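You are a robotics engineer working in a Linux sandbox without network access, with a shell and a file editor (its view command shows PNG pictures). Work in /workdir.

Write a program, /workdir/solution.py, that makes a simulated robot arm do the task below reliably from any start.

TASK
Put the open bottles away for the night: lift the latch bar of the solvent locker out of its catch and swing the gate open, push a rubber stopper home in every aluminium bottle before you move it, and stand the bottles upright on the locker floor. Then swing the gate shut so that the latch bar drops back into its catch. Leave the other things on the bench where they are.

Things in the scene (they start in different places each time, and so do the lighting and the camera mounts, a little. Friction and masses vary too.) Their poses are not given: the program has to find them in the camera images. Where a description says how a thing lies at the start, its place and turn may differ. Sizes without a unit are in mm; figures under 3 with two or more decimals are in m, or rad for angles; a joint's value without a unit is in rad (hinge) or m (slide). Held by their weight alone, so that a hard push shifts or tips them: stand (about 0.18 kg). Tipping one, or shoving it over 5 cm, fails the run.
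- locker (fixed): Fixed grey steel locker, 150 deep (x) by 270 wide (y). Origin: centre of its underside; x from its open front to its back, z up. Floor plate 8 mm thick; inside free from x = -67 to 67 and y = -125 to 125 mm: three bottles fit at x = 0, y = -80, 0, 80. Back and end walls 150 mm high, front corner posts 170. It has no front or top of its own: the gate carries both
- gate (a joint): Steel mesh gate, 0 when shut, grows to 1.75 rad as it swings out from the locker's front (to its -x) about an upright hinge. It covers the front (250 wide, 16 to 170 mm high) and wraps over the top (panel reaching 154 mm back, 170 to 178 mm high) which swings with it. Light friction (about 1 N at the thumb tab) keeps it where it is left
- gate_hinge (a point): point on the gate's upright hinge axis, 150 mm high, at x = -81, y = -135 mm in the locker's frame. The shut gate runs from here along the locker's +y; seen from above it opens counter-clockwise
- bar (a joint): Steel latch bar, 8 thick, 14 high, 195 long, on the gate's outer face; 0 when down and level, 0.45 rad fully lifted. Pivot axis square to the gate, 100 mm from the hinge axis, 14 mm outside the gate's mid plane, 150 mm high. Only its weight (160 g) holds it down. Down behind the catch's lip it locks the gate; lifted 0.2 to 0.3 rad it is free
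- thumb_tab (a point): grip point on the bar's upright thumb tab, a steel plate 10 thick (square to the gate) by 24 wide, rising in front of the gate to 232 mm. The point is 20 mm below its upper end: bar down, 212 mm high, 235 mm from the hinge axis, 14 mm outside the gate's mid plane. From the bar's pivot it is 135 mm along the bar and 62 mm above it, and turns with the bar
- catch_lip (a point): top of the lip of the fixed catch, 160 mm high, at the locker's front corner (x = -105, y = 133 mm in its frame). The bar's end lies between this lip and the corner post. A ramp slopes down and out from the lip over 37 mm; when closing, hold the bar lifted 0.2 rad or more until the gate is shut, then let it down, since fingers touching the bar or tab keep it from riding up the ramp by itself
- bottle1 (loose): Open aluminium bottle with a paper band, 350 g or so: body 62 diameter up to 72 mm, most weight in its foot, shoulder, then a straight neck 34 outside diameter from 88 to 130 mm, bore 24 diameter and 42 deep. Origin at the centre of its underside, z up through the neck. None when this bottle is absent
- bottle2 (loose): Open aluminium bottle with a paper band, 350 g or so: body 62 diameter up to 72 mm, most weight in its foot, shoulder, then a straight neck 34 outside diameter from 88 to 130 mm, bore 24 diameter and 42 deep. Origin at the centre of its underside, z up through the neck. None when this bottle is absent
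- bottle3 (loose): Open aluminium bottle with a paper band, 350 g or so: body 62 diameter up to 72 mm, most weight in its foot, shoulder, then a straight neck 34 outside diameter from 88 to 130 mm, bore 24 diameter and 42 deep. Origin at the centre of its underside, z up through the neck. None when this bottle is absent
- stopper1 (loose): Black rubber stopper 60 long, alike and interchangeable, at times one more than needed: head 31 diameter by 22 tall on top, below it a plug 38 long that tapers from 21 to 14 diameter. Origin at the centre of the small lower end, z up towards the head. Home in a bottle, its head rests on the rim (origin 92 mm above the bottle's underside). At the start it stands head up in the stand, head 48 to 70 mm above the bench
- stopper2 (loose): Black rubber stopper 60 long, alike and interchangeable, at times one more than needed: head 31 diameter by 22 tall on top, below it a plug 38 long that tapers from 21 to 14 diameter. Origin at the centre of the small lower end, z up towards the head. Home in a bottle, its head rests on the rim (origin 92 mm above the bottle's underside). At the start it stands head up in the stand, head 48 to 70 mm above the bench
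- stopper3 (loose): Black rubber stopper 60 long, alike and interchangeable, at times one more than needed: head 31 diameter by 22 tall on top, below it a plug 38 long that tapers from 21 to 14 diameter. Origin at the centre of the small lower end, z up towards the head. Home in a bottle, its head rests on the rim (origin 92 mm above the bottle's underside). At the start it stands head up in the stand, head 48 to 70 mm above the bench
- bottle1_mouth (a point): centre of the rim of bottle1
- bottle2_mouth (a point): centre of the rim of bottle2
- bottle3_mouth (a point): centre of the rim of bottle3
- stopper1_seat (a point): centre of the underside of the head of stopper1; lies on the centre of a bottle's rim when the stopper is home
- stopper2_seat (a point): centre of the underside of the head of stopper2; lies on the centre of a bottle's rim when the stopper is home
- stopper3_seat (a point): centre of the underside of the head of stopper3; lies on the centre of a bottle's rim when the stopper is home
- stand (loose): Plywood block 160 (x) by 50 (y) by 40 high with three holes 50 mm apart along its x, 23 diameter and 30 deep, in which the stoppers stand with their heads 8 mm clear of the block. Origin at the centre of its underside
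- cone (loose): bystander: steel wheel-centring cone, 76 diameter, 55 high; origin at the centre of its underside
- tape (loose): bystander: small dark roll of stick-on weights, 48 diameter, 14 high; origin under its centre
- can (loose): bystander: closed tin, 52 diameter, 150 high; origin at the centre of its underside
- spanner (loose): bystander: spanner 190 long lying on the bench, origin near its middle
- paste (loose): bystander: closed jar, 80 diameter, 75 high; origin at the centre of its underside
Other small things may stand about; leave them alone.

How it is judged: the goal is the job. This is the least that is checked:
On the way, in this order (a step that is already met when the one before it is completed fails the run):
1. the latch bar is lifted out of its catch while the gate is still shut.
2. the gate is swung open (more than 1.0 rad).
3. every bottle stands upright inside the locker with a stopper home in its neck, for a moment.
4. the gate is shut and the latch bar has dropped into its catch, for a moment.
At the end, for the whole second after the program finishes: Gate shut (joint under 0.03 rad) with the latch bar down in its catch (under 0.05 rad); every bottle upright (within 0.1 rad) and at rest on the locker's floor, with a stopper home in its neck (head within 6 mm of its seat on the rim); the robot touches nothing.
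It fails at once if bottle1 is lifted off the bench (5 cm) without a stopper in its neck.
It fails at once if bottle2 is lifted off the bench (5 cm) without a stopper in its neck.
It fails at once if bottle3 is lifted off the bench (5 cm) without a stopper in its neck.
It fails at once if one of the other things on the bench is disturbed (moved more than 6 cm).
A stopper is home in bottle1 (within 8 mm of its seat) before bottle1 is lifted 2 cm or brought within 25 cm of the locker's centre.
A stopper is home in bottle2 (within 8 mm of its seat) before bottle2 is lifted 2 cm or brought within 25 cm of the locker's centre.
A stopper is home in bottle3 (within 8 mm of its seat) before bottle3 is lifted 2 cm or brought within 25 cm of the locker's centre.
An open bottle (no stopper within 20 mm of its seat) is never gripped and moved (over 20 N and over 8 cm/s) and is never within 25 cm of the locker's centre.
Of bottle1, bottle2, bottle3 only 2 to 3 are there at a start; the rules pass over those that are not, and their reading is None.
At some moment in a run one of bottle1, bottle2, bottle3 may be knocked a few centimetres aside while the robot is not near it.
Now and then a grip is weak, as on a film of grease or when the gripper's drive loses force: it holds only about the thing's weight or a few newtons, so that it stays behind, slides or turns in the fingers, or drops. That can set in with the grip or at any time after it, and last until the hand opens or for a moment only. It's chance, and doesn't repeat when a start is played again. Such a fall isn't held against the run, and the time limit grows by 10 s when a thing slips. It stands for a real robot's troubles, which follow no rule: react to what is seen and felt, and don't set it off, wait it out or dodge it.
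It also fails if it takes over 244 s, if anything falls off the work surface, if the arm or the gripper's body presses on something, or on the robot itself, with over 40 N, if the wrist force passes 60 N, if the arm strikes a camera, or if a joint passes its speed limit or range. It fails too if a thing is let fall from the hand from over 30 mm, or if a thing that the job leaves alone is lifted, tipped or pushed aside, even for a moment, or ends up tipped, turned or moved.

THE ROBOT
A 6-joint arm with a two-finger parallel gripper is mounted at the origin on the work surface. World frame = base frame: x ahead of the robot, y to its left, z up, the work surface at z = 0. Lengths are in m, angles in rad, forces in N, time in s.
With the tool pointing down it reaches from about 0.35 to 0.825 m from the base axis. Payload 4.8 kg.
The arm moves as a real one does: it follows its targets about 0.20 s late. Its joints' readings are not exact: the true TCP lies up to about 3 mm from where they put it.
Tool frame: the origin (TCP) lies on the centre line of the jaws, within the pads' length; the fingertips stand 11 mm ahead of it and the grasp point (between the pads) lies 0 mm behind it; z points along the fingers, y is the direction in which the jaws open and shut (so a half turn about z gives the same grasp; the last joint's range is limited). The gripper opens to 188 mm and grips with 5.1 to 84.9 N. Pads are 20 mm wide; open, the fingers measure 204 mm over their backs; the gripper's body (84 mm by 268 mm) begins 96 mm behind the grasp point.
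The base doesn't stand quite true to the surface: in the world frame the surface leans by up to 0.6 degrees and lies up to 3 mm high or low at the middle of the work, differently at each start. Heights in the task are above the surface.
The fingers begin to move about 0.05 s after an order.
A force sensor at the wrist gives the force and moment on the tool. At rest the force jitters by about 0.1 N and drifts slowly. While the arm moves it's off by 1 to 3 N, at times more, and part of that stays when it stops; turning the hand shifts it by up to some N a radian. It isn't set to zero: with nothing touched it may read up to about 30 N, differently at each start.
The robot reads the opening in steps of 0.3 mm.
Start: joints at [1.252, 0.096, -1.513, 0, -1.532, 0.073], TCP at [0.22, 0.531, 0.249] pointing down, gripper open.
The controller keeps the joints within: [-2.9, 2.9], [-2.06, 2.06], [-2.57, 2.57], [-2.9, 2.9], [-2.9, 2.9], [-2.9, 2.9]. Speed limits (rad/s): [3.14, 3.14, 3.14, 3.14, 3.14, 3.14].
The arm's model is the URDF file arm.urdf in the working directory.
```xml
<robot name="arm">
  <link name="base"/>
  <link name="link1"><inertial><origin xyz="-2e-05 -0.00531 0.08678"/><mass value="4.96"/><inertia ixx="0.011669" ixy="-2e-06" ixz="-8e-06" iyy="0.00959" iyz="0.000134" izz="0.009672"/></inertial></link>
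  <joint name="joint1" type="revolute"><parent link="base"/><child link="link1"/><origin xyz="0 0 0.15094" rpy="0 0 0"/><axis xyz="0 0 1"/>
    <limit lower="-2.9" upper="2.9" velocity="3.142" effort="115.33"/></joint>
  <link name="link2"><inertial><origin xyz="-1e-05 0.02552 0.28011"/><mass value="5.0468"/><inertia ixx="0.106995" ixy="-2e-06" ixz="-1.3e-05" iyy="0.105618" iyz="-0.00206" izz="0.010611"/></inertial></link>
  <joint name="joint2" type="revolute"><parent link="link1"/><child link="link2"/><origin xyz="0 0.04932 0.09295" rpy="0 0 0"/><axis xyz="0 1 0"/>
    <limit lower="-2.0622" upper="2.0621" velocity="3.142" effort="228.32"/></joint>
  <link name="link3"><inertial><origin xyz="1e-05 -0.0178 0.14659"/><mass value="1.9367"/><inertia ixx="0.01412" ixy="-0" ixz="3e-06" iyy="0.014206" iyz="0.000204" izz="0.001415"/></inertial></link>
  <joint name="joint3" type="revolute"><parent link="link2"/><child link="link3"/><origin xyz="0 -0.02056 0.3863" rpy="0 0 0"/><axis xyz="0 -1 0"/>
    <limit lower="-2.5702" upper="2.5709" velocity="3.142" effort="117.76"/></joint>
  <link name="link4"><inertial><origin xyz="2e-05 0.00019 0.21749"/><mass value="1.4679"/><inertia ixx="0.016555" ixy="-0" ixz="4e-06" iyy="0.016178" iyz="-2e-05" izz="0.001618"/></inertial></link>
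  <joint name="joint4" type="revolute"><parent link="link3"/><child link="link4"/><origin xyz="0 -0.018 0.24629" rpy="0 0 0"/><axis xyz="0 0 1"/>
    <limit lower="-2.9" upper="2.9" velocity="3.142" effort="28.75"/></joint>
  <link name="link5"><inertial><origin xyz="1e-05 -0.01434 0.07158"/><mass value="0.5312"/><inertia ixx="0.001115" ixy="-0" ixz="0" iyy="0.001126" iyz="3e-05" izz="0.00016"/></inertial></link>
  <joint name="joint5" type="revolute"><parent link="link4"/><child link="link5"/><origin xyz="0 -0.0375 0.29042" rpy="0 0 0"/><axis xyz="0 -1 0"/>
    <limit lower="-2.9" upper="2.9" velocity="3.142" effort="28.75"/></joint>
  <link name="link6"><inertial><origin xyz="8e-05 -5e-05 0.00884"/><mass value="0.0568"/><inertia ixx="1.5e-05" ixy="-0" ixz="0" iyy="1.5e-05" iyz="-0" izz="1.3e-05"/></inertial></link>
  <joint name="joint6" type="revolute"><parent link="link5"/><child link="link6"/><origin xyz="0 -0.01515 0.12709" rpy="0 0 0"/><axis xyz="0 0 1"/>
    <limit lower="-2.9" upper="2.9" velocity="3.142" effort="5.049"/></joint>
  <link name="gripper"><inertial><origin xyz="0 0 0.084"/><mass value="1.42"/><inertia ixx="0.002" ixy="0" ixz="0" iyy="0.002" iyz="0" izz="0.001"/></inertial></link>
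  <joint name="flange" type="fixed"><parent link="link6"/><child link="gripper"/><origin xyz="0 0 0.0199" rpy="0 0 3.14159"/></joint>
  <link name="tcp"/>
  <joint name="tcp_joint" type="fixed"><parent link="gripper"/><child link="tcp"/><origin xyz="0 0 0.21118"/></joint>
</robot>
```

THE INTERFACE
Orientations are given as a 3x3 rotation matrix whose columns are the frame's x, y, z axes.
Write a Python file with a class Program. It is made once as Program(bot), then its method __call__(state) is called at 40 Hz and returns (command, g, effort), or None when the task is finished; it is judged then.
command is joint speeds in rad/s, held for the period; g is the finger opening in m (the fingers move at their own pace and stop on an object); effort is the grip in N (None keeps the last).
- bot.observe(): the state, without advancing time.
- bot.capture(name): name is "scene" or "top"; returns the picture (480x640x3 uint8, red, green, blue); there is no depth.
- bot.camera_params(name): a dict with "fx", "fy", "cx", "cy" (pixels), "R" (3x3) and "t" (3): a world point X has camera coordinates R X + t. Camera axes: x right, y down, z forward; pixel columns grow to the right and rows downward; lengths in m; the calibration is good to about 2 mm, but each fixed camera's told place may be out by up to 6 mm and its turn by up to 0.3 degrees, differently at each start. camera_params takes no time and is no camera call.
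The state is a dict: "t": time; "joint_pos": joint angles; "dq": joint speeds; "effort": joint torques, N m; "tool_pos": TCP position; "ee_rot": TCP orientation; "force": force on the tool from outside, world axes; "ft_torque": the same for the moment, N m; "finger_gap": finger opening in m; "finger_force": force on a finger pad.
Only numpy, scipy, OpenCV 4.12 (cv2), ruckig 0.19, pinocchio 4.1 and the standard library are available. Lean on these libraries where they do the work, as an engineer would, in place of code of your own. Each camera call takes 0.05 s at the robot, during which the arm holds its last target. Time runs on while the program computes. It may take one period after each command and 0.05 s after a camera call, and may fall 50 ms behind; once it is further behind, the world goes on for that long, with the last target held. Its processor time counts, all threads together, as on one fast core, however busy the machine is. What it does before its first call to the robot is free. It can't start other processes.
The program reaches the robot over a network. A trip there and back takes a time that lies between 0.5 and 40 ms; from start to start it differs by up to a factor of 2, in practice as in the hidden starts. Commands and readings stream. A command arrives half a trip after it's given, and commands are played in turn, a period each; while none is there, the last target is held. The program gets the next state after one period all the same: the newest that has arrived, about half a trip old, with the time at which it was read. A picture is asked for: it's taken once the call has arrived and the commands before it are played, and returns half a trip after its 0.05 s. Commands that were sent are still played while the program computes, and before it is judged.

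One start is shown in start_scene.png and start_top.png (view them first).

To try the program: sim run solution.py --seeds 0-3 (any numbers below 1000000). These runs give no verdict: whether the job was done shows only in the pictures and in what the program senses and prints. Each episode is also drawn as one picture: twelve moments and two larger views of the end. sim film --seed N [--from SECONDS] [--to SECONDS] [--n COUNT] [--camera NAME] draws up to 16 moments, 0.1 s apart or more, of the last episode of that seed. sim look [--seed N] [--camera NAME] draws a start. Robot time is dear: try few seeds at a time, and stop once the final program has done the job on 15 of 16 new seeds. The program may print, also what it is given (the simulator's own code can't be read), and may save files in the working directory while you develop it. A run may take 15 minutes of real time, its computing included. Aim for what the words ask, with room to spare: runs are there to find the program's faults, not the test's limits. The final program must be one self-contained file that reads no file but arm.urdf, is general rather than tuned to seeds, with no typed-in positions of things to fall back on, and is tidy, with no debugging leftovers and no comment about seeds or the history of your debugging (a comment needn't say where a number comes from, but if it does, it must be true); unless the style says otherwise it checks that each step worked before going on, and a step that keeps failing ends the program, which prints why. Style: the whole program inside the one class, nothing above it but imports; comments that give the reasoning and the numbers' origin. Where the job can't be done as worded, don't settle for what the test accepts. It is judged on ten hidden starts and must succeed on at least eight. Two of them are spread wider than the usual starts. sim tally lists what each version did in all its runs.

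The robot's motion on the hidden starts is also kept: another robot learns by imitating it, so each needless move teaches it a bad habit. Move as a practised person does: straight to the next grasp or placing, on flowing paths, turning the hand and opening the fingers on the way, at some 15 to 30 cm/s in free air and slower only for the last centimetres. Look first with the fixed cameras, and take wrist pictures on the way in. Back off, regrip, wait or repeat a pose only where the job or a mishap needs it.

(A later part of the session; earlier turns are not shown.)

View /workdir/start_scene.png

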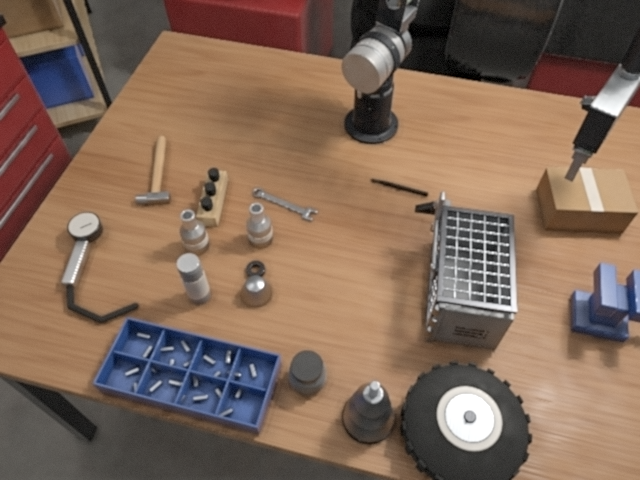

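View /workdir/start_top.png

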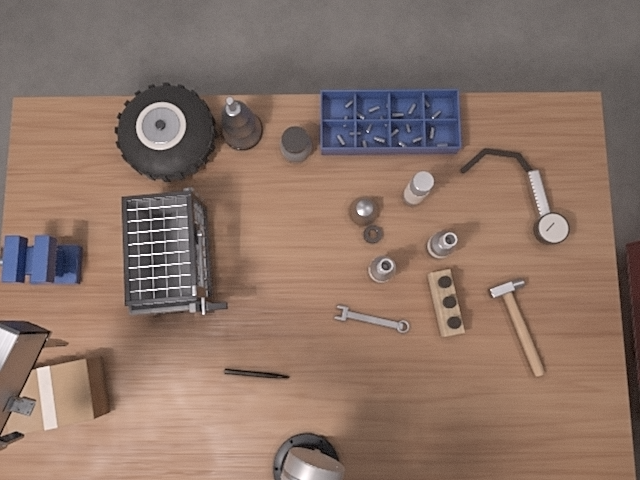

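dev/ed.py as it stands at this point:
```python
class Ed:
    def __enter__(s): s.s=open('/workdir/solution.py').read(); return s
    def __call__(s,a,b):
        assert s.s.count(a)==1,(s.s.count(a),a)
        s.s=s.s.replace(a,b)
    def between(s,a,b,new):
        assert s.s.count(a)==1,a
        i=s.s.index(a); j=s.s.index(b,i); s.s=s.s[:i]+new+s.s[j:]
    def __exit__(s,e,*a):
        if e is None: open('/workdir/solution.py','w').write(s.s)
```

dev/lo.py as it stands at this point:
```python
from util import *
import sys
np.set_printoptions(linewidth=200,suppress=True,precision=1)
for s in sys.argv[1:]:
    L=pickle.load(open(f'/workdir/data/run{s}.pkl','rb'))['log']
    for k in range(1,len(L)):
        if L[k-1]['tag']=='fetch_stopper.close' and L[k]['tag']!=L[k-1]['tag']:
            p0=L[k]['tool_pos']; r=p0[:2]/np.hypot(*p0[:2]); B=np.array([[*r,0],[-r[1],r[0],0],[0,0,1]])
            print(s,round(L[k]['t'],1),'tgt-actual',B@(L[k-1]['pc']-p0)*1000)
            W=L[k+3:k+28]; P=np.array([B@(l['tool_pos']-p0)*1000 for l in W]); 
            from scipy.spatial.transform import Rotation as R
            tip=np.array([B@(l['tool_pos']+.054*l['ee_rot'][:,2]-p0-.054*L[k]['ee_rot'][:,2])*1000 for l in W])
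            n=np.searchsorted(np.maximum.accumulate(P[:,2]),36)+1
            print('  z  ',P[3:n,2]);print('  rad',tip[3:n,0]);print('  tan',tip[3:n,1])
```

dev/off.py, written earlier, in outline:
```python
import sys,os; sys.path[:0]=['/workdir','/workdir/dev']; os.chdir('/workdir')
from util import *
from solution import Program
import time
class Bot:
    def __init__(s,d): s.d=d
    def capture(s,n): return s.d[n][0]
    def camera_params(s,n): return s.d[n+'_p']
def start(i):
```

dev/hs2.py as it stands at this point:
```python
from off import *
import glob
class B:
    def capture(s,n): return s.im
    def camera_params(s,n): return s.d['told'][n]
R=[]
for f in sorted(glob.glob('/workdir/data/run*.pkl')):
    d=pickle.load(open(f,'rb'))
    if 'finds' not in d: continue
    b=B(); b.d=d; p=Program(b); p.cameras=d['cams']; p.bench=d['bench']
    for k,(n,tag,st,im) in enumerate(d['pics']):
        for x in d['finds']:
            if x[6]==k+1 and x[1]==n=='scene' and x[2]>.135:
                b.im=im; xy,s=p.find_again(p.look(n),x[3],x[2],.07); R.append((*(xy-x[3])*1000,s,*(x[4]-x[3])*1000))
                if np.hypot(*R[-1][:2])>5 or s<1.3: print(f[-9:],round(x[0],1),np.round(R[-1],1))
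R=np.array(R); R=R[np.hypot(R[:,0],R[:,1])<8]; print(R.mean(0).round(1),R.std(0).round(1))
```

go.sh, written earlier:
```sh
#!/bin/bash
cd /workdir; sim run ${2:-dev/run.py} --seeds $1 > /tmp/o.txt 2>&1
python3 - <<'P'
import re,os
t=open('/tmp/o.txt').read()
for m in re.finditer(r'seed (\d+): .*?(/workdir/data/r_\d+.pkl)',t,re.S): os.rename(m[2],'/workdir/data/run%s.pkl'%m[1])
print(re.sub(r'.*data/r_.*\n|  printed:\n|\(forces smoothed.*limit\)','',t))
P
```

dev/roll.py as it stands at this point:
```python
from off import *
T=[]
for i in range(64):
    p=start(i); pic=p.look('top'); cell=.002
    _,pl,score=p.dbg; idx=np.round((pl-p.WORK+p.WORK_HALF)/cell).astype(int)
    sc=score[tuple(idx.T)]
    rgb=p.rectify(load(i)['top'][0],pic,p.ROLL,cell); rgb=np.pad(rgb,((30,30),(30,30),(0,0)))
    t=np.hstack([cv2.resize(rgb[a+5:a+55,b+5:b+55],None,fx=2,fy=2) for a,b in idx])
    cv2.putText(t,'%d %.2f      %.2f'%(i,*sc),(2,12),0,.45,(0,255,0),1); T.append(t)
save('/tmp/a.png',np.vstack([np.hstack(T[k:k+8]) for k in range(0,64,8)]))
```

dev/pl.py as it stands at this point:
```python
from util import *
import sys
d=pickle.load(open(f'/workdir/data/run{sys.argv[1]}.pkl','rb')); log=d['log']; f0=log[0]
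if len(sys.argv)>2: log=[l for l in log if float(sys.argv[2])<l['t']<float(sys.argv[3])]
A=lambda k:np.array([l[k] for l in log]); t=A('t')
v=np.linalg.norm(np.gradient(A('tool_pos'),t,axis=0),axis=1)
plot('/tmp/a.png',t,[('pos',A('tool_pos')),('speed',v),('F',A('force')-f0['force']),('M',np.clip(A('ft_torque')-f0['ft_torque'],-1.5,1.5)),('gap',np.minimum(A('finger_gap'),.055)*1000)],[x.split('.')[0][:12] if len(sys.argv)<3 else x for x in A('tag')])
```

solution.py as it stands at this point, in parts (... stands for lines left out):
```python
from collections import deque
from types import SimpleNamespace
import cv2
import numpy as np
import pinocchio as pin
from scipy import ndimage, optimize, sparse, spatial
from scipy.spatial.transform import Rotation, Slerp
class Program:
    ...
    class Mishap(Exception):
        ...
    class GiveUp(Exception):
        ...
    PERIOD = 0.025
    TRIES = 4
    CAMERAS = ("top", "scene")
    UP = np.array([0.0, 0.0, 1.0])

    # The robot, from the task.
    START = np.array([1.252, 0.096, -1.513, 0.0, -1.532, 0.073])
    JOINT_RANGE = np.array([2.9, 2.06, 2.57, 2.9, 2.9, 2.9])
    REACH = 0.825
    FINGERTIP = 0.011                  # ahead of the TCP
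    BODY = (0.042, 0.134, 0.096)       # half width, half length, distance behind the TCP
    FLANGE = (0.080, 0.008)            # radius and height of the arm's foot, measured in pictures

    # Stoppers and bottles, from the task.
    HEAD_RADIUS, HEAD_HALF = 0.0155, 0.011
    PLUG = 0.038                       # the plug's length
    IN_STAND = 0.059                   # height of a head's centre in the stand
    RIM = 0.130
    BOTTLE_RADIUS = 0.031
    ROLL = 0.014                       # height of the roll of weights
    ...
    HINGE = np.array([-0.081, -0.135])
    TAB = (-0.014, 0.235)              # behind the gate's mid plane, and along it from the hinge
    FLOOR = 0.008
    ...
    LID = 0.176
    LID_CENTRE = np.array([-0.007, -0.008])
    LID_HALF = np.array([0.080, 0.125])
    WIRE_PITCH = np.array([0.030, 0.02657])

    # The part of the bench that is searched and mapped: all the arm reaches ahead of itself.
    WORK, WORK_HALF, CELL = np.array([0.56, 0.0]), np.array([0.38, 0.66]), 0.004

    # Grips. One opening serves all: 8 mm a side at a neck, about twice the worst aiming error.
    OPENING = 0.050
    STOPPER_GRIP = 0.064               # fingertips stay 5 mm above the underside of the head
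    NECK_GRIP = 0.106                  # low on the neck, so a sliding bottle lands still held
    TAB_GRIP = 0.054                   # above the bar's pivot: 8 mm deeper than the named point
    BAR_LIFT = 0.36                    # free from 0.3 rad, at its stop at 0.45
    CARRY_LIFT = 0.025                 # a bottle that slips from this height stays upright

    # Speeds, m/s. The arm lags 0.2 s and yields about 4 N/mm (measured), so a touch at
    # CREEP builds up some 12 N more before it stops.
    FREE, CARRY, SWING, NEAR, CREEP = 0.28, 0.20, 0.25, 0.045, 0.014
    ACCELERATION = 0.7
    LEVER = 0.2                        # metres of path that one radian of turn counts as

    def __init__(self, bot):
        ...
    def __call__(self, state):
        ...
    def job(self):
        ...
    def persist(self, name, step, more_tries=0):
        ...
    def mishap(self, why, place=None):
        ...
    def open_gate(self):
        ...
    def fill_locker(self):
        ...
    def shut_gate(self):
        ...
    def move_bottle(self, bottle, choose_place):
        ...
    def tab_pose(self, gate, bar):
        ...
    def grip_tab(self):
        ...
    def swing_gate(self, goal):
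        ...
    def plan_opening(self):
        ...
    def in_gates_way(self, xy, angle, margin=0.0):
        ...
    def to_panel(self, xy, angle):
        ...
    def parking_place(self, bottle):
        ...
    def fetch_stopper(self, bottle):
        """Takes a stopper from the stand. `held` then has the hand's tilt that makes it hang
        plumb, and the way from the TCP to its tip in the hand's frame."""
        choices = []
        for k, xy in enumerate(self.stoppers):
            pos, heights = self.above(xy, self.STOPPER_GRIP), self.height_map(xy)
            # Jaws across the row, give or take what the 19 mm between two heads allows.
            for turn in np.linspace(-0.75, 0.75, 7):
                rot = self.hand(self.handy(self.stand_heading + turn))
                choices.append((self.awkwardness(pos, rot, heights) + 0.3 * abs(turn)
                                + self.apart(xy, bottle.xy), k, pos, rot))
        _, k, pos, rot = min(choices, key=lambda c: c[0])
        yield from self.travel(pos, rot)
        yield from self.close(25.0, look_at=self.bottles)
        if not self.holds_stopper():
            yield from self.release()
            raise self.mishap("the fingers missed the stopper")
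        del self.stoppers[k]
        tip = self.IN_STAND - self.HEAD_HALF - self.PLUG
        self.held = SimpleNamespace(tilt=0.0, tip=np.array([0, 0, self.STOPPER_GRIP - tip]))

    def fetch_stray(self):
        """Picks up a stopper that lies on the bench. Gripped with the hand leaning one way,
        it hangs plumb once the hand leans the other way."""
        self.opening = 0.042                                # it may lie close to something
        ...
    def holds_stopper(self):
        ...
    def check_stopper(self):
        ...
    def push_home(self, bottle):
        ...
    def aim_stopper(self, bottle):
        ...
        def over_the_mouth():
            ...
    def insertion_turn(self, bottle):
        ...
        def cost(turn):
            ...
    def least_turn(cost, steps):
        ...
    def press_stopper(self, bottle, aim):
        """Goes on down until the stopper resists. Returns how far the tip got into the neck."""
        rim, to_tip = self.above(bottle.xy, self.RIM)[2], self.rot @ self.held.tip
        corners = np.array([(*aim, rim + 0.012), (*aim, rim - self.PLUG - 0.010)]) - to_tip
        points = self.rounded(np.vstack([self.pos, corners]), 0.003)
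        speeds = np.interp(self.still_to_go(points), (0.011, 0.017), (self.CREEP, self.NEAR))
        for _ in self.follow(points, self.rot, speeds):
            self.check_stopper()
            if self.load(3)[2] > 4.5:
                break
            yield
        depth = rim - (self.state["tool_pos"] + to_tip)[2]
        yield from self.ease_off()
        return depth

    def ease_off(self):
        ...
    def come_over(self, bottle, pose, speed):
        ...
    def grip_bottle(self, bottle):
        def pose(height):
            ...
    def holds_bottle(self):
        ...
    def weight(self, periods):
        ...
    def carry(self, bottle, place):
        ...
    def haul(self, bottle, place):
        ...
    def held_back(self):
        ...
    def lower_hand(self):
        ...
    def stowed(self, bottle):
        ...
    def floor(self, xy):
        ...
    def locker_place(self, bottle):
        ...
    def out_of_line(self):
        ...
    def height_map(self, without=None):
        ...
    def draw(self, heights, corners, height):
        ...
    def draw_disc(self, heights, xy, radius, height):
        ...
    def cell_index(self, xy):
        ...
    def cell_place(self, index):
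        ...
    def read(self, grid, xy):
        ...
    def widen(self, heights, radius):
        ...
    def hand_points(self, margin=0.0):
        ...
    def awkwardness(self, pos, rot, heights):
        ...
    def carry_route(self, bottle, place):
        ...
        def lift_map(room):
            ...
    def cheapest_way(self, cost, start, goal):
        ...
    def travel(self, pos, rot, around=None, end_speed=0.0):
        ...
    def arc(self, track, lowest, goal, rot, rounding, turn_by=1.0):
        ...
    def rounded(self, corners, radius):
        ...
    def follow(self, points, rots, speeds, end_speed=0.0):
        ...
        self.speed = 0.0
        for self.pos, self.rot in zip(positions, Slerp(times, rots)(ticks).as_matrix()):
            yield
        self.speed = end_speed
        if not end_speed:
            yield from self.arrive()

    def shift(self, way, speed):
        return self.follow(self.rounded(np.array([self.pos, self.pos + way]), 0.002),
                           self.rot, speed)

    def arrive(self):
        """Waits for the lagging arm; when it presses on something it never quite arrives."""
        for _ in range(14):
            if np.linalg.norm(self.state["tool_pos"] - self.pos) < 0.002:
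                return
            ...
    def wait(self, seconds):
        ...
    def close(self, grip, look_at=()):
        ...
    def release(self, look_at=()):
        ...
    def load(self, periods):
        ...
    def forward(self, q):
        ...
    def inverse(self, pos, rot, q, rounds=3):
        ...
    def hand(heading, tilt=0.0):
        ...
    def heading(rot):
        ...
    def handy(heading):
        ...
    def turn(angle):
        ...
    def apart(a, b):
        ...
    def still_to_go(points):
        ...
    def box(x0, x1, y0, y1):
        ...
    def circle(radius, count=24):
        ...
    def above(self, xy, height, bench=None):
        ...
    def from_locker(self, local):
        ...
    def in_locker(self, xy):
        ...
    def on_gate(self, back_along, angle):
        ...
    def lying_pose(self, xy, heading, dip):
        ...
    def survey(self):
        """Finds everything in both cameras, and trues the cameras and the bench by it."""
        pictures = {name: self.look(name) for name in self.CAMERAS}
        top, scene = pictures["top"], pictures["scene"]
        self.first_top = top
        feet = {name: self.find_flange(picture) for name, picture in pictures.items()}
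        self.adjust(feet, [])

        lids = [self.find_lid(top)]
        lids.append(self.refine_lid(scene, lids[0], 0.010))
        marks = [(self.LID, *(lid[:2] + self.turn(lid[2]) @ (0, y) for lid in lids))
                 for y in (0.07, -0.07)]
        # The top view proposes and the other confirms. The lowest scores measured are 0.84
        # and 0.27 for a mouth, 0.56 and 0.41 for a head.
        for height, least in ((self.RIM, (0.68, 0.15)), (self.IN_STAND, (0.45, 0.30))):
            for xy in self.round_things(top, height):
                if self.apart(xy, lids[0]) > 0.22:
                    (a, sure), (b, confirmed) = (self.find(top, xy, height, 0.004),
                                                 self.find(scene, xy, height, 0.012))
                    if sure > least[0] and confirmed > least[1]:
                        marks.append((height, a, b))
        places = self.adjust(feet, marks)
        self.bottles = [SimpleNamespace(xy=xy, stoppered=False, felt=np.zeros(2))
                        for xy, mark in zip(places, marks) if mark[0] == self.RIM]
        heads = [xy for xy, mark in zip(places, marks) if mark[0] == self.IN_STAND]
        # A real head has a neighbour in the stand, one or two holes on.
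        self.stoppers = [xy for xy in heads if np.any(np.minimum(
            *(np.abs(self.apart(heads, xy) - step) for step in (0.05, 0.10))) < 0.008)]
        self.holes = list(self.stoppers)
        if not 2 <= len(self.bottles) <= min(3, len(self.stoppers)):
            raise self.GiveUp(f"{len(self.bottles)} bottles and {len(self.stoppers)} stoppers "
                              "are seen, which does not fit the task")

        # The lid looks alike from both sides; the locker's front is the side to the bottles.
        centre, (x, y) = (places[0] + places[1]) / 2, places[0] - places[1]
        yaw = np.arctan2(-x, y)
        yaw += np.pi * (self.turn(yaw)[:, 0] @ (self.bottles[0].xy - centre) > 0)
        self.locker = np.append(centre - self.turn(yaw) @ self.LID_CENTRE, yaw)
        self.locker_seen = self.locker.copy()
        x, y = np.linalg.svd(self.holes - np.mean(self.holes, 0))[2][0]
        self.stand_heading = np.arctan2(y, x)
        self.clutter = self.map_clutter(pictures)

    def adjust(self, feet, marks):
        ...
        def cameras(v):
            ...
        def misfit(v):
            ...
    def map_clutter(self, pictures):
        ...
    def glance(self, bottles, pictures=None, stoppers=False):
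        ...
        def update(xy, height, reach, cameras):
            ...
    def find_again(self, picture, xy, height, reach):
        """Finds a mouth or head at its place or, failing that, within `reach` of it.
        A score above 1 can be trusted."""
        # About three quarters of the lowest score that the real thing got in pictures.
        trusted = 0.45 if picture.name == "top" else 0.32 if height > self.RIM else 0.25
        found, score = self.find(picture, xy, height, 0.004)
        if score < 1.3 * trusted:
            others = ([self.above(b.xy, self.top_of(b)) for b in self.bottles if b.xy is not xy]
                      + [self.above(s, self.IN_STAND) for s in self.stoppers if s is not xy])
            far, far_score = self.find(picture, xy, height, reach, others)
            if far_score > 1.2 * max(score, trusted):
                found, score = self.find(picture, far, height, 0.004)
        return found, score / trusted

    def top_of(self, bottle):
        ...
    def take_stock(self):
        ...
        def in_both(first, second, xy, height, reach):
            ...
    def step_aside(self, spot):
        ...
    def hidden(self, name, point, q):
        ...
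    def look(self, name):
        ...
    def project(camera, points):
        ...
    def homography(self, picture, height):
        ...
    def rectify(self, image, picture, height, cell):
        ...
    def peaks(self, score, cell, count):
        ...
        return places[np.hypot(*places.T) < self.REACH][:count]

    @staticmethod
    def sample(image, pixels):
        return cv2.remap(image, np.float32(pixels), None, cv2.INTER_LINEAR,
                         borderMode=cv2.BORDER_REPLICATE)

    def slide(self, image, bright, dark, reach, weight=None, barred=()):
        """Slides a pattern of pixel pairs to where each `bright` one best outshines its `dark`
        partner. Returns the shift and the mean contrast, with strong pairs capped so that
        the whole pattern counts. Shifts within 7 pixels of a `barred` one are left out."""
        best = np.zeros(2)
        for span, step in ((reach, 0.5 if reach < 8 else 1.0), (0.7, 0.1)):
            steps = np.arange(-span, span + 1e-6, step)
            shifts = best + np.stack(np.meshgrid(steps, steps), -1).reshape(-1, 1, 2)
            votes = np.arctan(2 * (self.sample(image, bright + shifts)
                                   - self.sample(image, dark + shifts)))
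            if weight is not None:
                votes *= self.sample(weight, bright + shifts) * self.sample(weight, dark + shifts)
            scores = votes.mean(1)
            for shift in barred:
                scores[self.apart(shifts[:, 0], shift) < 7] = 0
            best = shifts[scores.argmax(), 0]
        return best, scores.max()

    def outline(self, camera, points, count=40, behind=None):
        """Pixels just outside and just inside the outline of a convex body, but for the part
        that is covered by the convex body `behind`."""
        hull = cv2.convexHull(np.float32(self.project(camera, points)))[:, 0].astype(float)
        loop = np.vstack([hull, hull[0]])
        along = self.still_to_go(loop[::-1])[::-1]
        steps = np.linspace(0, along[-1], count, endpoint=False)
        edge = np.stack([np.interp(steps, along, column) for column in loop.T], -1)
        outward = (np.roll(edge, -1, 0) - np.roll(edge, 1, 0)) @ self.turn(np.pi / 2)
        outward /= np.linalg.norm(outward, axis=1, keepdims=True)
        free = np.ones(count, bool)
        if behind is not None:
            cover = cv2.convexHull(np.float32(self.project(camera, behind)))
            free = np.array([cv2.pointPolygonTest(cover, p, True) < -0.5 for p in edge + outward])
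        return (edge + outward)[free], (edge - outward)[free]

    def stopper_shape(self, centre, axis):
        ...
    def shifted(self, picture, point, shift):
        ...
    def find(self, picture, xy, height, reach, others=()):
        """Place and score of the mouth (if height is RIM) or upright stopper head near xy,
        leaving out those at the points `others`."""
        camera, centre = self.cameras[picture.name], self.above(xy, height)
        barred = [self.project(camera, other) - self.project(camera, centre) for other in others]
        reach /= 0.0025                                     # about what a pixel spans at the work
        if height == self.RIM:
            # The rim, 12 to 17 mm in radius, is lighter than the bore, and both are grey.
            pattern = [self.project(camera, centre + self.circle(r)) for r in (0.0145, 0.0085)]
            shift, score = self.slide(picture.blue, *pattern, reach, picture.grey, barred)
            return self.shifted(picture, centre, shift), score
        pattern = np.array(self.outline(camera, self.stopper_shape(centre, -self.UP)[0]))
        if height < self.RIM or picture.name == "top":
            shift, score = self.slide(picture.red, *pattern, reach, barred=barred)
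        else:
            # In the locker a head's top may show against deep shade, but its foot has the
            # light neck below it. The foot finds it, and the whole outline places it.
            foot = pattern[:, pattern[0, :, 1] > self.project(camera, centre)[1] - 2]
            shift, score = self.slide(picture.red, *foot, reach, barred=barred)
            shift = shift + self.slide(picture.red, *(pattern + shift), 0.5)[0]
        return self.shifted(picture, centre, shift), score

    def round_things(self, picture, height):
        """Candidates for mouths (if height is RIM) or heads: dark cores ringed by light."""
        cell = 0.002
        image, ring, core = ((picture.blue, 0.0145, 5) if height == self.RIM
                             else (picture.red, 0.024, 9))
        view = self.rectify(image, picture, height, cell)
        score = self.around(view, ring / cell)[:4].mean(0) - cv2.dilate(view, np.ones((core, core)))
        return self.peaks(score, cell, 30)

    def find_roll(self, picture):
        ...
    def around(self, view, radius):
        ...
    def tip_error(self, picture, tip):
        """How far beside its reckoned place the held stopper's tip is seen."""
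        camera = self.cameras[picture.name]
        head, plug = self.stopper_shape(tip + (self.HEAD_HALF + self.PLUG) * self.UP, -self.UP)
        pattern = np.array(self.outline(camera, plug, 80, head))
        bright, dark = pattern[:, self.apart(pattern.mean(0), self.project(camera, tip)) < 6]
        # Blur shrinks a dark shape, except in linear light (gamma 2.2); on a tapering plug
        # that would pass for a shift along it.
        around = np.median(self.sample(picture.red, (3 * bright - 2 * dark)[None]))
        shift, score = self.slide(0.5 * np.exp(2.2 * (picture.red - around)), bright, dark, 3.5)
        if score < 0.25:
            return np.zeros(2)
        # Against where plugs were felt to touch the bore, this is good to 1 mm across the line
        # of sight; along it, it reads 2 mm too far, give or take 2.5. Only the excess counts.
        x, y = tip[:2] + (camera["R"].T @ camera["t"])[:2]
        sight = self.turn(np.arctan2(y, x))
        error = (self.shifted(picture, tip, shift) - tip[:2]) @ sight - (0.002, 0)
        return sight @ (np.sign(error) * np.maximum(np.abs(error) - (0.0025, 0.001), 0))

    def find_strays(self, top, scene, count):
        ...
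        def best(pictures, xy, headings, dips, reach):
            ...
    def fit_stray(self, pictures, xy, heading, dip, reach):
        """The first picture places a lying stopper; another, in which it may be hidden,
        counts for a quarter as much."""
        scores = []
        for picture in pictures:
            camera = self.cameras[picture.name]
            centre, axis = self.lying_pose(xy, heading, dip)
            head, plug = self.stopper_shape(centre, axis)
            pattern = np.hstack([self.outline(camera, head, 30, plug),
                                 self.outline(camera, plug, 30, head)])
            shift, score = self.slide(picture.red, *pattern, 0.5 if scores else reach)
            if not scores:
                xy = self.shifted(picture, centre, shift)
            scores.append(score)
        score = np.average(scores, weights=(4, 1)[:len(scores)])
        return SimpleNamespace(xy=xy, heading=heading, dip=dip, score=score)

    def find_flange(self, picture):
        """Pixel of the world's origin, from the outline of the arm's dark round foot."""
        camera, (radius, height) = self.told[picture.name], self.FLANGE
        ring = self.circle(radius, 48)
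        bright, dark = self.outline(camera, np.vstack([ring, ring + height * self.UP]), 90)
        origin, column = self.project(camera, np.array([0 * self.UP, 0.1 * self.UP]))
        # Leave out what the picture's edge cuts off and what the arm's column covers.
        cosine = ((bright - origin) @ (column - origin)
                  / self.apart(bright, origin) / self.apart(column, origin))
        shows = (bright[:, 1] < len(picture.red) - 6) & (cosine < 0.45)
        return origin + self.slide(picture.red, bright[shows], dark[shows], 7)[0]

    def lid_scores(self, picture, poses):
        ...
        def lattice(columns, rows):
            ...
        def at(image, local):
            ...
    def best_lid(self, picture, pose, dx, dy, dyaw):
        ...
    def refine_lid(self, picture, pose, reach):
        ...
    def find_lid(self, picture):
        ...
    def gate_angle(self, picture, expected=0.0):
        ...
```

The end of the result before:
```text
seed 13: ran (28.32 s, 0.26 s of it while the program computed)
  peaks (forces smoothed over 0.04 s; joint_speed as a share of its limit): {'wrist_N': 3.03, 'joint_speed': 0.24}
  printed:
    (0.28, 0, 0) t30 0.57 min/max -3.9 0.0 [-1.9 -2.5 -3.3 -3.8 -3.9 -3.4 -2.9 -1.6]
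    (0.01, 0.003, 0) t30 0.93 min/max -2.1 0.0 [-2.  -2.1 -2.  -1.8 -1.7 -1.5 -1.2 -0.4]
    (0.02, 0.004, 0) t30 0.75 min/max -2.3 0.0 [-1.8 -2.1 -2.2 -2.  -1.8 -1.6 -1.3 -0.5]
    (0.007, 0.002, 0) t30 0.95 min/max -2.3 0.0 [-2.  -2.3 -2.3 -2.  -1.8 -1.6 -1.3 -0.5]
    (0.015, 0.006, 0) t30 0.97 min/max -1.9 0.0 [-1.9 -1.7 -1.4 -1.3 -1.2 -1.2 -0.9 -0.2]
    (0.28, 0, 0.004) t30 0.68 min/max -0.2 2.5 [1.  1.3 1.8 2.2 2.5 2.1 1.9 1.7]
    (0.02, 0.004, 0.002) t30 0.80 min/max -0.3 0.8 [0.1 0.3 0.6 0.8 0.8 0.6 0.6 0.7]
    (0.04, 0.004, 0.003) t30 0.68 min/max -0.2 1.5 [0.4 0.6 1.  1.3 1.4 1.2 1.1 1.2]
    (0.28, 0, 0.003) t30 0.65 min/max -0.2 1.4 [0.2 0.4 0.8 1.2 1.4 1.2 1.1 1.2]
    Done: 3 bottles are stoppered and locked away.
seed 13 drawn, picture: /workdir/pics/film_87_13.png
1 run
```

```bash
cd /workdir/dev && python3 - <<'E'
from ed import Ed
with Ed() as rep:
    rep('''tip=np.array([0, 0, self.STOPPER_GRIP - tip]))
''','''tip=np.array([0, 0, self.STOPPER_GRIP - tip]))
        # On a brisk start upward, shoulder and elbow stick longer than the wrist, and the tip
        # swings 5 mm toward the base (measured), dragging the stand along. So ease it out.
        outward = pos[:2] / np.hypot(*pos[:2])
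        yield from self.shift(np.append(0.0025 * outward, 0.004), 0.025, end_speed=0.025)
''')
    rep('''    def shift(self, way, speed):
        return self.follow(self.rounded(np.array([self.pos, self.pos + way]), 0.002),
                           self.rot, speed)
''','''    def shift(self, way, speed, end_speed=0.0):
        return self.follow(self.rounded(np.array([self.pos, self.pos + way]), 0.002),
                           self.rot, speed, end_speed)
''')
E
sed -i "s/L\[k+3:k+28\]/L[k+3:k+38]/" lo.py; ./go.sh 64; python3 lo.py 64; sim tally | tail -3
```

```text
seed 64: ran (47.65 s, 0.23 s of it while the program computed)
  peaks : {'wrist_N': 17.59, 'joint_speed': 0.42}
      13.1 tip err [0. 0.]
      15.5 depth 37.7 
      28.4 tip err [0. 0.]
      30.8 depth 37.3 
      gate seen 0.000 reckoned 0.000
    Done: 2 bottles are stoppered and locked away.
      locker felt [0. 0. 0.] in [array([ 9., 55.]), array([  9., -21.])]
seed 64 drawn, picture: /workdir/pics/film_88_64.png
1 run

64 10.5 tgt-actual [-0.1 -0.1 -0.2]
  z   [-0.  -0.  -0.  -0.  -0.1 -0.1 -0.1 -0.1 -0.1 -0.1 -0.   0.   0.1  0.5  1.2  2.1  3.2  4.2  5.5  7.3  9.9 13.3 17.3 21.7 26.6 31.6 36.7]
  rad [-0.  -0.  -0.  -0.  -0.1 -0.1 -0.1 -0.1 -0.1 -0.1 -0.1 -0.1 -0.3 -0.6 -0.9 -1.1 -1.2 -1.2 -1.2 -1.2 -1.1 -1.  -0.7 -0.4 -0.1  0.  -0.1]
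  tan [-0.  -0.  -0.  -0.  -0.1 -0.1 -0.1 -0.1 -0.1 -0.1 -0.1 -0.1 -0.2 -0.3 -0.4 -0.4 -0.4 -0.4 -0.4 -0.4 -0.4 -0.4 -0.4 -0.4 -0.4 -0.3 -0.3]
64 26.5 tgt-actual [-0.1  0.7 -0.3]
  z   [-0.  -0.  -0.  -0.1 -0.1 -0.1 -0.1 -0.1 -0.1 -0.1 -0.1 -0.   0.1  0.4  1.   1.9  3.   4.1  5.3  6.9  9.3 12.5 16.5 20.9 25.8 30.8 36. ]
  rad [-0.  -0.  -0.  -0.  -0.  -0.  -0.  -0.  -0.1 -0.1 -0.1 -0.  -0.2 -0.6 -0.9 -1.1 -1.2 -1.2 -1.2 -1.2 -1.1 -1.1 -0.9 -0.7 -0.4 -0.4 -0.7]
  tan [-0.  -0.  -0.  -0.  -0.  -0.  -0.  -0.  -0.  -0.  -0.1  0.   0.1  0.3  0.4  0.4  0.3  0.3  0.4  0.4  0.4  0.4  0.4  0.4  0.5  0.8  1.2]
version 14, dev/odd.py: 1 runs, on seeds 13; peak wrist force 13 N, highest fall 2 mm, largest shift of a thing to be left alone 9 mm
version 15, dev/ex2.py: 1 runs, on seeds 13; peak wrist force 3 N, highest fall 0 mm, largest shift of a thing to be left alone 0 mm
The program as it stands hasn't run.
```

```bash
cd /workdir/dev && cat > ms.py <<'E'
from off import *
R=[];T=[]
for i in range(64):
    p=start(i)
    for n in ('scene','top'):
      pic=p.look(n)
      for b in p.bottles:
        s=p.find(pic,b.xy,p.RIM,.004)[1]; xy,f=p.find(pic,b.xy,p.RIM,.12,[p.above(c.xy,p.RIM) for c in p.bottles]+[p.above(c,p.IN_STAND) for c in p.stoppers])
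        R.append((i,n=='top',s,f))
        if n=='scene':
            u=p.project(p.cameras[n],p.above(b.xy,p.RIM)).astype(int); t=cv2.resize(load(i)[n][0][u[1]-20:u[1]+20,u[0]-20:u[0]+20],None,fx=5,fy=5,interpolation=cv2.INTER_CUBIC); cv2.putText(t,'%d %.2f %.2f'%(i,s,f),(2,15),0,.5,(0,255,0),1); T.append((s,t))
R=np.array(R)
for k in (0,1):
    r=R[R[:,1]==k]; print(np.sort(r[:,2])[:12].round(2),np.sort(r[:,3])[-12:].round(2),np.sort(r[:,3]/r[:,2])[-5:].round(2))
T.sort(key=lambda x:x[0]); T=[t for _,t in T[:16]]; save('/tmp/a.png',np.vstack([np.hstack(T[:8]),np.hstack(T[8:])]))
E
python3 ms.py
```

View /tmp/a.png

```text
[0.27 0.28 0.29 0.32 0.32 0.32 0.32 0.33 0.34 0.35 0.36 0.36] [0.56 0.59 0.69 0.69 0.72 0.77 0.81 0.84 0.88 0.93 1.01 1.03] [1.29 1.3  1.32 1.57 1.65]
[0.84 0.86 0.86 0.86 0.86 0.87 0.88 0.88 0.88 0.88 0.89 0.89] [0.42 0.42 0.45 0.46 0.46 0.47 0.47 0.48 0.51 0.52 0.52 0.55] [0.5  0.5  0.5  0.5  0.51]
```

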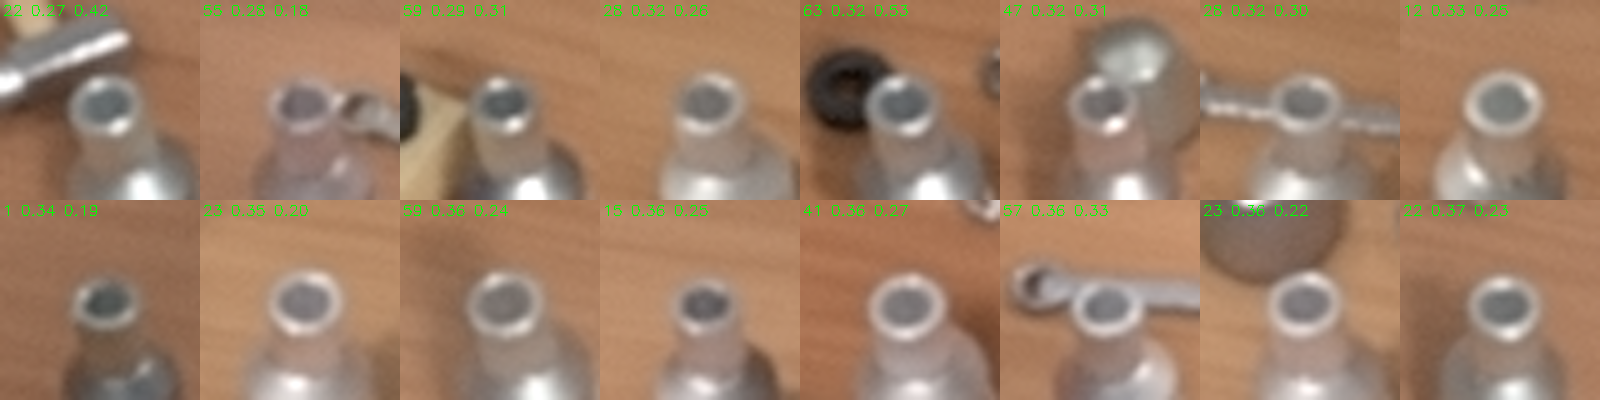

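```bash
cd /workdir/dev && cat > ms2.py <<'E'
from off import *
import glob
if not os.path.exists('/tmp/mc.pkl'):
    C=[]
    for i in range(64):
        p=start(i); pic=p.look('scene')
        for b in p.bottles: C.append((i,pic,p.cameras['scene'],p.above(b.xy,p.RIM),[p.above(c.xy,p.RIM) for c in p.bottles if c is not b]+[p.above(c,p.IN_STAND) for c in p.stoppers]))
    pickle.dump(C,open('/tmp/mc.pkl','wb'))
C=pickle.load(open('/tmp/mc.pkl','rb')); p=start(0)
st=np.arange(-36,36.1,1.); shifts=np.stack(np.meshgrid(st,st),-1).reshape(-1,1,2); R=np.linalg.norm(shifts[:,0],axis=1)
def variants(pic,cam,c):
    S=lambda r,im:p.sample(im,p.project(cam,c+p.circle(r))+shifts)
    rim,bore,core,out=(S(r,pic.blue) for r in(.0145,.0085,.004,.0215)); gr,gb=S(.0145,pic.grey),S(.0085,pic.grey); r={}
    V=np.arctan(2*(rim-bore)); r['base']=(V*gr*gb).mean(1); r['gb']=(V*gb).mean(1)
    r['gb_opp']=(np.minimum(V,np.roll(V,12,1))*gb).mean(1)
    O=np.arctan(2*(rim-out))
    r['ridge']=(np.minimum(V,O)).mean(1); r['ridge_g']=r['ridge']*gb.mean(1)
    r['sum']=(V+O).mean(1)/2*gb.mean(1)
    for g in (3,6):
        V2=np.arctan(g*(rim-bore));O2=np.arctan(g*(rim-out)); r['ridge%d'%g]=np.minimum(V2,O2).mean(1)*gb.mean(1); r['sum%d'%g]=(V2+O2).mean(1)/2*gb.mean(1)
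        r['VO%d'%g]=np.minimum(V2.mean(1),O2.mean(1))*gb.mean(1)
        r['V%d'%g]=V2.mean(1)*gb.mean(1)
    return r
res={}
for i,pic,cam,c,others in C:
    far=R>4
    for o in others: far&=np.linalg.norm(shifts[:,0]-(p.project(cam,o)-p.project(cam,c)),axis=1)>7
    for k,v in variants(pic,cam,c).items(): res.setdefault(k,[]).append((v[R<1.5].max(),v[far].max(),*shifts[np.where(far,v,-9).argmax(),0]))
for k,v in res.items():
    v=np.array(v); print(k,'true',np.percentile(v[:,0],[0,2,10,50]).round(2),'false',np.percentile(v[:,1],[50,90,98,100]).round(2),'ratio',np.sort(v[:,1]/v[:,0])[-6:].round(2))
T=[]
for key in('base',sys.argv[1]):
  v=np.array(res[key])
  for k in np.argsort(-v[:,1]/v[:,0])[:6]:
    i,pic,cam,c,_=C[k]; u=p.project(cam,c); ui=u.astype(int); t=cv2.resize(load(i)['scene'][0][ui[1]-42:ui[1]+42,ui[0]-42:ui[0]+42],None,fx=3.6,fy=3.6,interpolation=cv2.INTER_CUBIC)
    cv2.circle(t,tuple(((u+v[k,2:]-ui+42.5)*3.6).astype(int)),2,(255,0,0),-1); cv2.putText(t,'%d %.2f %.2f'%(i,*v[k,:2]),(2,15),0,.5,(0,255,0),1); T.append(t)
save('/tmp/a.png',np.vstack([np.hstack(T[:6]),np.hstack(T[6:])]))
E
python3 ms2.py ridge6
```

View /tmp/a.png

```text
base true [0.27 0.32 0.36 0.5 ] false [0.25 0.4  0.68 0.84] ratio [1.08 1.08 1.22 1.27 1.53 1.53]
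gb true [0.27 0.32 0.37 0.51] false [0.26 0.4  0.68 0.84] ratio [1.08 1.09 1.22 1.27 1.54 1.54]
gb_opp true [0.2  0.23 0.32 0.47] false [0.15 0.28 0.51 0.75] ratio [0.89 0.92 1.14 1.17 1.37 1.43]
ridge true [0.21 0.27 0.35 0.48] false [0.09 0.17 0.33 0.43] ratio [0.5  0.5  0.52 0.57 0.65 0.66]
ridge_g true [0.21 0.27 0.35 0.48] false [0.07 0.12 0.29 0.43] ratio [0.39 0.48 0.48 0.49 0.55 0.65]
sum true [0.32 0.37 0.46 0.56] false [0.2  0.28 0.54 0.64] ratio [0.61 0.65 0.72 0.77 0.77 0.88]
ridge3 true [0.3  0.38 0.5  0.66] false [0.1  0.18 0.41 0.57] ratio [0.42 0.48 0.51 0.52 0.57 0.67]
sum3 true [0.46 0.5  0.62 0.75] false [0.27 0.37 0.69 0.81] ratio [0.6  0.66 0.73 0.77 0.77 0.87]
VO3 true [0.37 0.45 0.51 0.68] false [0.23 0.31 0.48 0.61] ratio [0.64 0.65 0.66 0.71 0.71 0.71]
V3 true [0.38 0.45 0.52 0.7 ] false [0.33 0.51 0.86 1.03] ratio [1.04 1.06 1.15 1.19 1.23 1.4 ]
ridge6 true [0.49 0.64 0.81 0.99] false [0.17 0.28 0.64 0.86] ratio [0.46 0.47 0.59 0.62 0.63 0.74]
sum6 true [0.75 0.77 0.94 1.06] false [0.42 0.54 0.91 1.07] ratio [0.59 0.68 0.77 0.79 0.79 0.88]
VO6 true [0.63 0.69 0.83 1.  ] false [0.34 0.47 0.69 0.86] ratio [0.59 0.59 0.63 0.63 0.7  0.74]
V6 true [0.63 0.74 0.84 1.02] false [0.54 0.76 1.11 1.27] ratio [0.95 0.99 1.06 1.09 1.13 1.19]
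```

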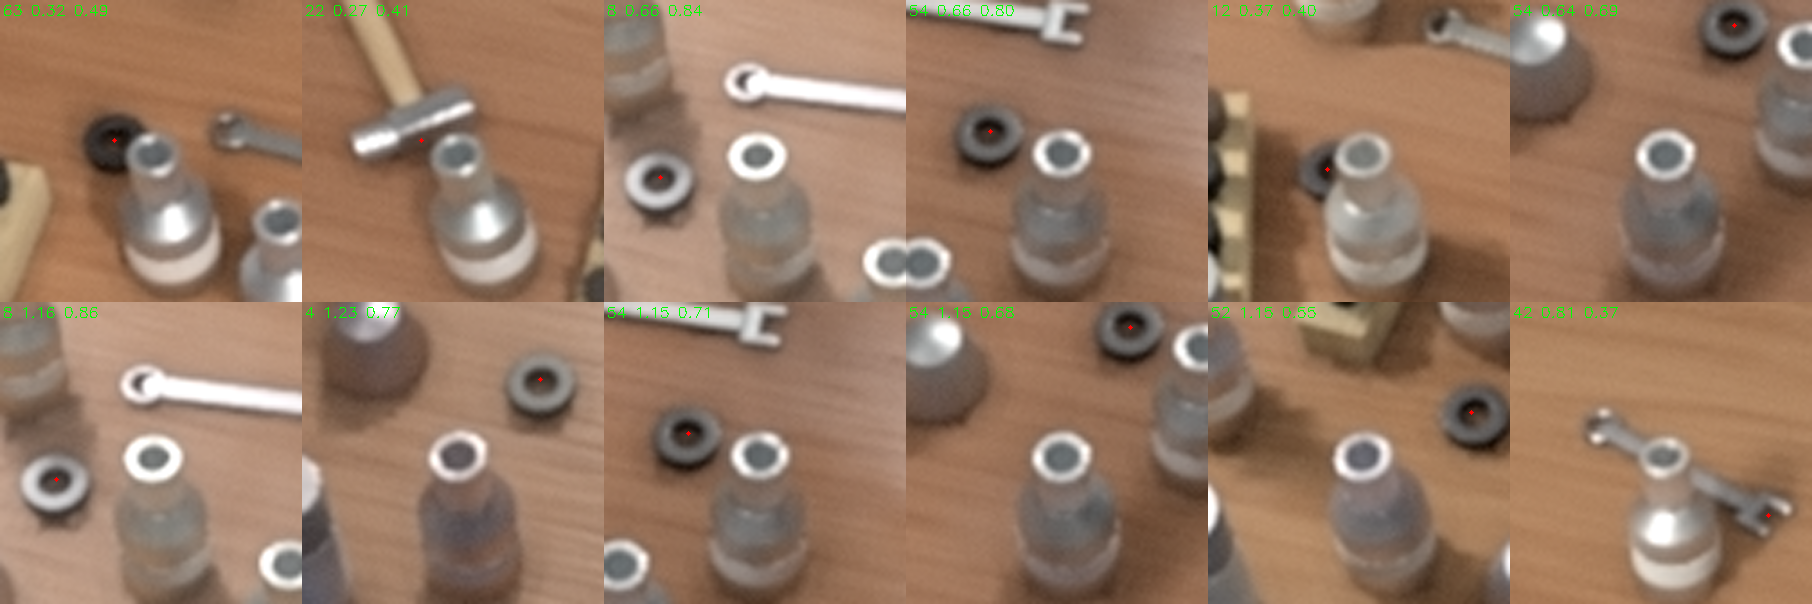

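```bash
cd /workdir/dev && python3 - <<'E'
from ed import Ed
with Ed() as rep:
    rep.between('    def slide(self, image','    def outline(self','''    def slide(self, image, pattern, reach, weight=None, barred=()):
        """Slides a pattern to where its first row of pixels best outshines their partners in
        the other rows. Returns the shift and the mean contrast, with strong ones capped so
        that the whole pattern counts. Shifts within 7 pixels of a `barred` one are left out."""
        best = np.zeros(2)
        for span, step in ((reach, 0.5 if reach < 8 else 1.0), (0.7, 0.1)):
            steps = np.arange(-span, span + 1e-6, step)
            shifts = best + np.stack(np.meshgrid(steps, steps), -1).reshape(-1, 1, 2)
            bright, *dark = (self.sample(image, row + shifts) for row in pattern)
            votes = np.arctan(2 * (bright - np.max(dark, axis=0)))
            if weight is not None:
                votes *= np.prod([self.sample(weight, row + shifts) for row in pattern[:2]], 0)
            scores = votes.mean(1)
            for shift in barred:
                scores[self.apart(shifts[:, 0], shift) < 7] = 0
            best = shifts[scores.argmax(), 0]
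        return best, scores.max()

''')
    rep('return (edge + outward)[free], (edge - outward)[free]','return np.array([edge + outward, edge - outward])[:, free]')
    rep.between('''        barred = [self.project(camera, other)''','    def round_things','''        if height == self.RIM:
            # The rim, 12 to 17 mm in radius, is lighter than the bore, and both are grey.
            # Unlike the roll of weights, it is also lighter than what lies just beyond it.
            telling = np.array([self.project(camera, centre + self.circle(radius))
                                for radius in (0.0145, 0.0085, 0.0215)])
            image, weight, pattern = picture.blue, picture.grey, telling[:2]
        else:
            # In the locker a head's top may show against deep shade, but its foot has the
            # light neck below it.
            pattern = self.outline(camera, self.stopper_shape(centre, -self.UP)[0])
            telling = pattern[:, pattern[0, :, 1] > self.project(camera, centre)[1] - 2]
            image, weight = picture.red, None
        barred = [self.project(camera, other) - self.project(camera, centre) for other in others]
        reach /= 0.0025                                     # about what a pixel spans at the work
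        if picture.name == "top" or height < self.RIM:
            shift, score = self.slide(image, pattern, reach, weight, barred)
        else:
            # The side view of a bottle's top is busy: the telling pattern finds it, and the
            # plain one, which is less biased, places it.
            shift, score = self.slide(image, telling, reach, weight, barred)
            shift = shift + self.slide(image, pattern + shift, 0.5, weight)[0]
        return self.shifted(picture, centre, shift), score

''')
    rep('''        pattern = np.array(self.outline(camera, plug, 80, head))
        bright, dark = pattern[:, self.apart(pattern.mean(0), self.project(camera, tip)) < 6]
''','''        pattern = self.outline(camera, plug, 80, head)
        pattern = pattern[:, self.apart(pattern.mean(0), self.project(camera, tip)) < 6]
''')
    rep('(3 * bright - 2 * dark)[None]','(3 * pattern[0] - 2 * pattern[1])[None]')
    rep('(picture.red - around)), bright, dark, 3.5)','(picture.red - around)), pattern, 3.5)')
    rep('self.slide(picture.red, *pattern, 0.5 if','self.slide(picture.red, pattern, 0.5 if')
    rep('self.slide(picture.red, bright[shows], dark[shows], 7)','self.slide(picture.red, (bright[shows], dark[shows]), 7)')
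    rep('''and 0.27 for a mouth, 0.56 and 0.41 for a head.
        for height, least in ((self.RIM, (0.68, 0.15))''','''and 0.21 for a mouth, 0.56 and 0.41 for a head.
        for height, least in ((self.RIM, (0.68, 0.10))''')
    rep('''        # About three quarters of the lowest score that the real thing got in pictures.
        trusted = 0.45 if picture.name == "top" else 0.32 if height > self.RIM else 0.25
''','''        # About three quarters of the lowest scores that real ones got in pictures.
        trusted = 0.45 if picture.name == "top" else 0.16 if height == self.RIM else 0.31
''')
    rep('if score < 1.3 * trusted:','if score < trusted + 0.13:')
    rep('''            if self.load(3)[2] > 4.5:
                break
            yield
''','''            if self.load(3)[2] > 4.5:
                break
            yield
        else:
            raise self.mishap("the stopper met no bottle")
''')
    rep('''    FLANGE = (0.080, 0.008)            # radius and height of the arm's foot, measured in pictures''','''    FLANGE = (0.080, 0.008)            # radius and height of the arm's foot, judged from pictures''')
    rep("8 mm a side at a neck, about twice the worst aiming error.","8 mm a side at a neck, for an arm that may be 3 mm out.")
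    rep("The arm lags 0.2 s and yields about 4 N/mm (measured), so a touch at","The arm lags 0.2 s and gives 1 mm for 4 N (measured), so a touch at")
E
python3 ms.py; python3 hs2.py | tail -1; python3 off.py 0 64 | grep -v lifts | awk '{print $1,$(NF-2),$(NF-1),$NF}' | tr '\n' ';'; python3 off.py 0 64 | grep -v lifts | sed 's/.*\] \([23] [0-9]\) open.*/\1/' | sort | uniq -c
```

```text
[0.21 0.24 0.25 0.26 0.27 0.28 0.3  0.31 0.31 0.32 0.33 0.33] [0.23 0.23 0.24 0.26 0.36 0.38 0.38 0.41 0.42 0.48 0.5  0.57] [0.64 0.65 0.71 0.74 0.76]
[0.84 0.86 0.86 0.86 0.86 0.87 0.88 0.88 0.88 0.88 0.89 0.89] [0.42 0.42 0.45 0.46 0.46 0.47 0.47 0.48 0.51 0.52 0.52 0.55] [0.5  0.5  0.5  0.5  0.51]
[-0.5 -0.3  2.  -0.5 -0.3] [1.3 1.3 0.3 1.3 1.4]
0 res [0.2, 0.3];1 res [0.3, 0.7];2 [0.3, 0.3, 0.7];3 [0.0, 0.5, 0.3];4 [0.3, 0.3, 0.0];5 res [0.2, 0.3];6 [0.4, 0.3, 0.0];7 [0.3, 0.0, 0.4];8 [0.3, 0.0, 0.0];9 [0.3, 0.3, 0.3];10 [0.6, 0.2, 0.3];11 res [0.0, 0.2];12 [0.0, 0.3, 0.3];13 [0.3, 0.0, 0.0];14 [0.6, 0.3, 0.6];15 res [0.4, 0.4];16 [0.3, 0.2, 0.4];17 res [0.2, 0.0];18 [0.5, 0.3, 0.3];19 res [0.0, 0.4];20 [0.0, 0.5, 0.2];21 [0.2, 0.6, 0.2];22 res [0.4, 0.3];23 res [0.3, 0.2];24 res [0.2, 0.3];25 [0.2, 0.0, 0.3];26 res [0.3, 0.0];27 [0.6, 0.2, 0.2];28 [0.5, 0.3, 0.4];29 res [0.7, 0.0];30 [0.0, 0.3, 0.9];31 [0.6, 0.4, 0.2];32 res [0.4, 0.3];33 [0.4, 0.6, 0.3];34 res [0.4, 0.0];35 res [0.0, 0.3];36 [0.3, 0.6, 0.7];37 [0.2, 0.4, 0.0];38 [0.6, 0.4, 0.2];39 res [0.4, 0.2];40 res [0.6, 0.4];41 [0.2, 0.5, 0.3];42 [0.2, 0.3, 0.7];43 [0.2, 0.6, 0.2];44 [0.3, 0.4, 0.2];45 res [0.3, 0.2];46 [0.0, 0.0, 0.3];47 res [0.2, 0.4];48 [0.3, 0.6, 0.3];49 res [0.2, 0.2];50 res [0.6, 0.2];51 [0.0, 0.3, 0.6];52 [0.0, 0.2, 0.3];53 res [0.4, 0.7];54 [0.3, 0.2, 0.0];55 res [0.3, 0.3];56 [0.0, 0.3, 0.3];57 [0.0, 0.0, 0.6];58 res [0.0, 0.3];59 [0.0, 0.3, 0.6];60 [0.2, 0.3, 0.2];61 [0.2, 0.2, 0.6];62 res [0.2, 0.3];63 [0.0, 0.0, 0.0];     25 2 3
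     39 3 3
```

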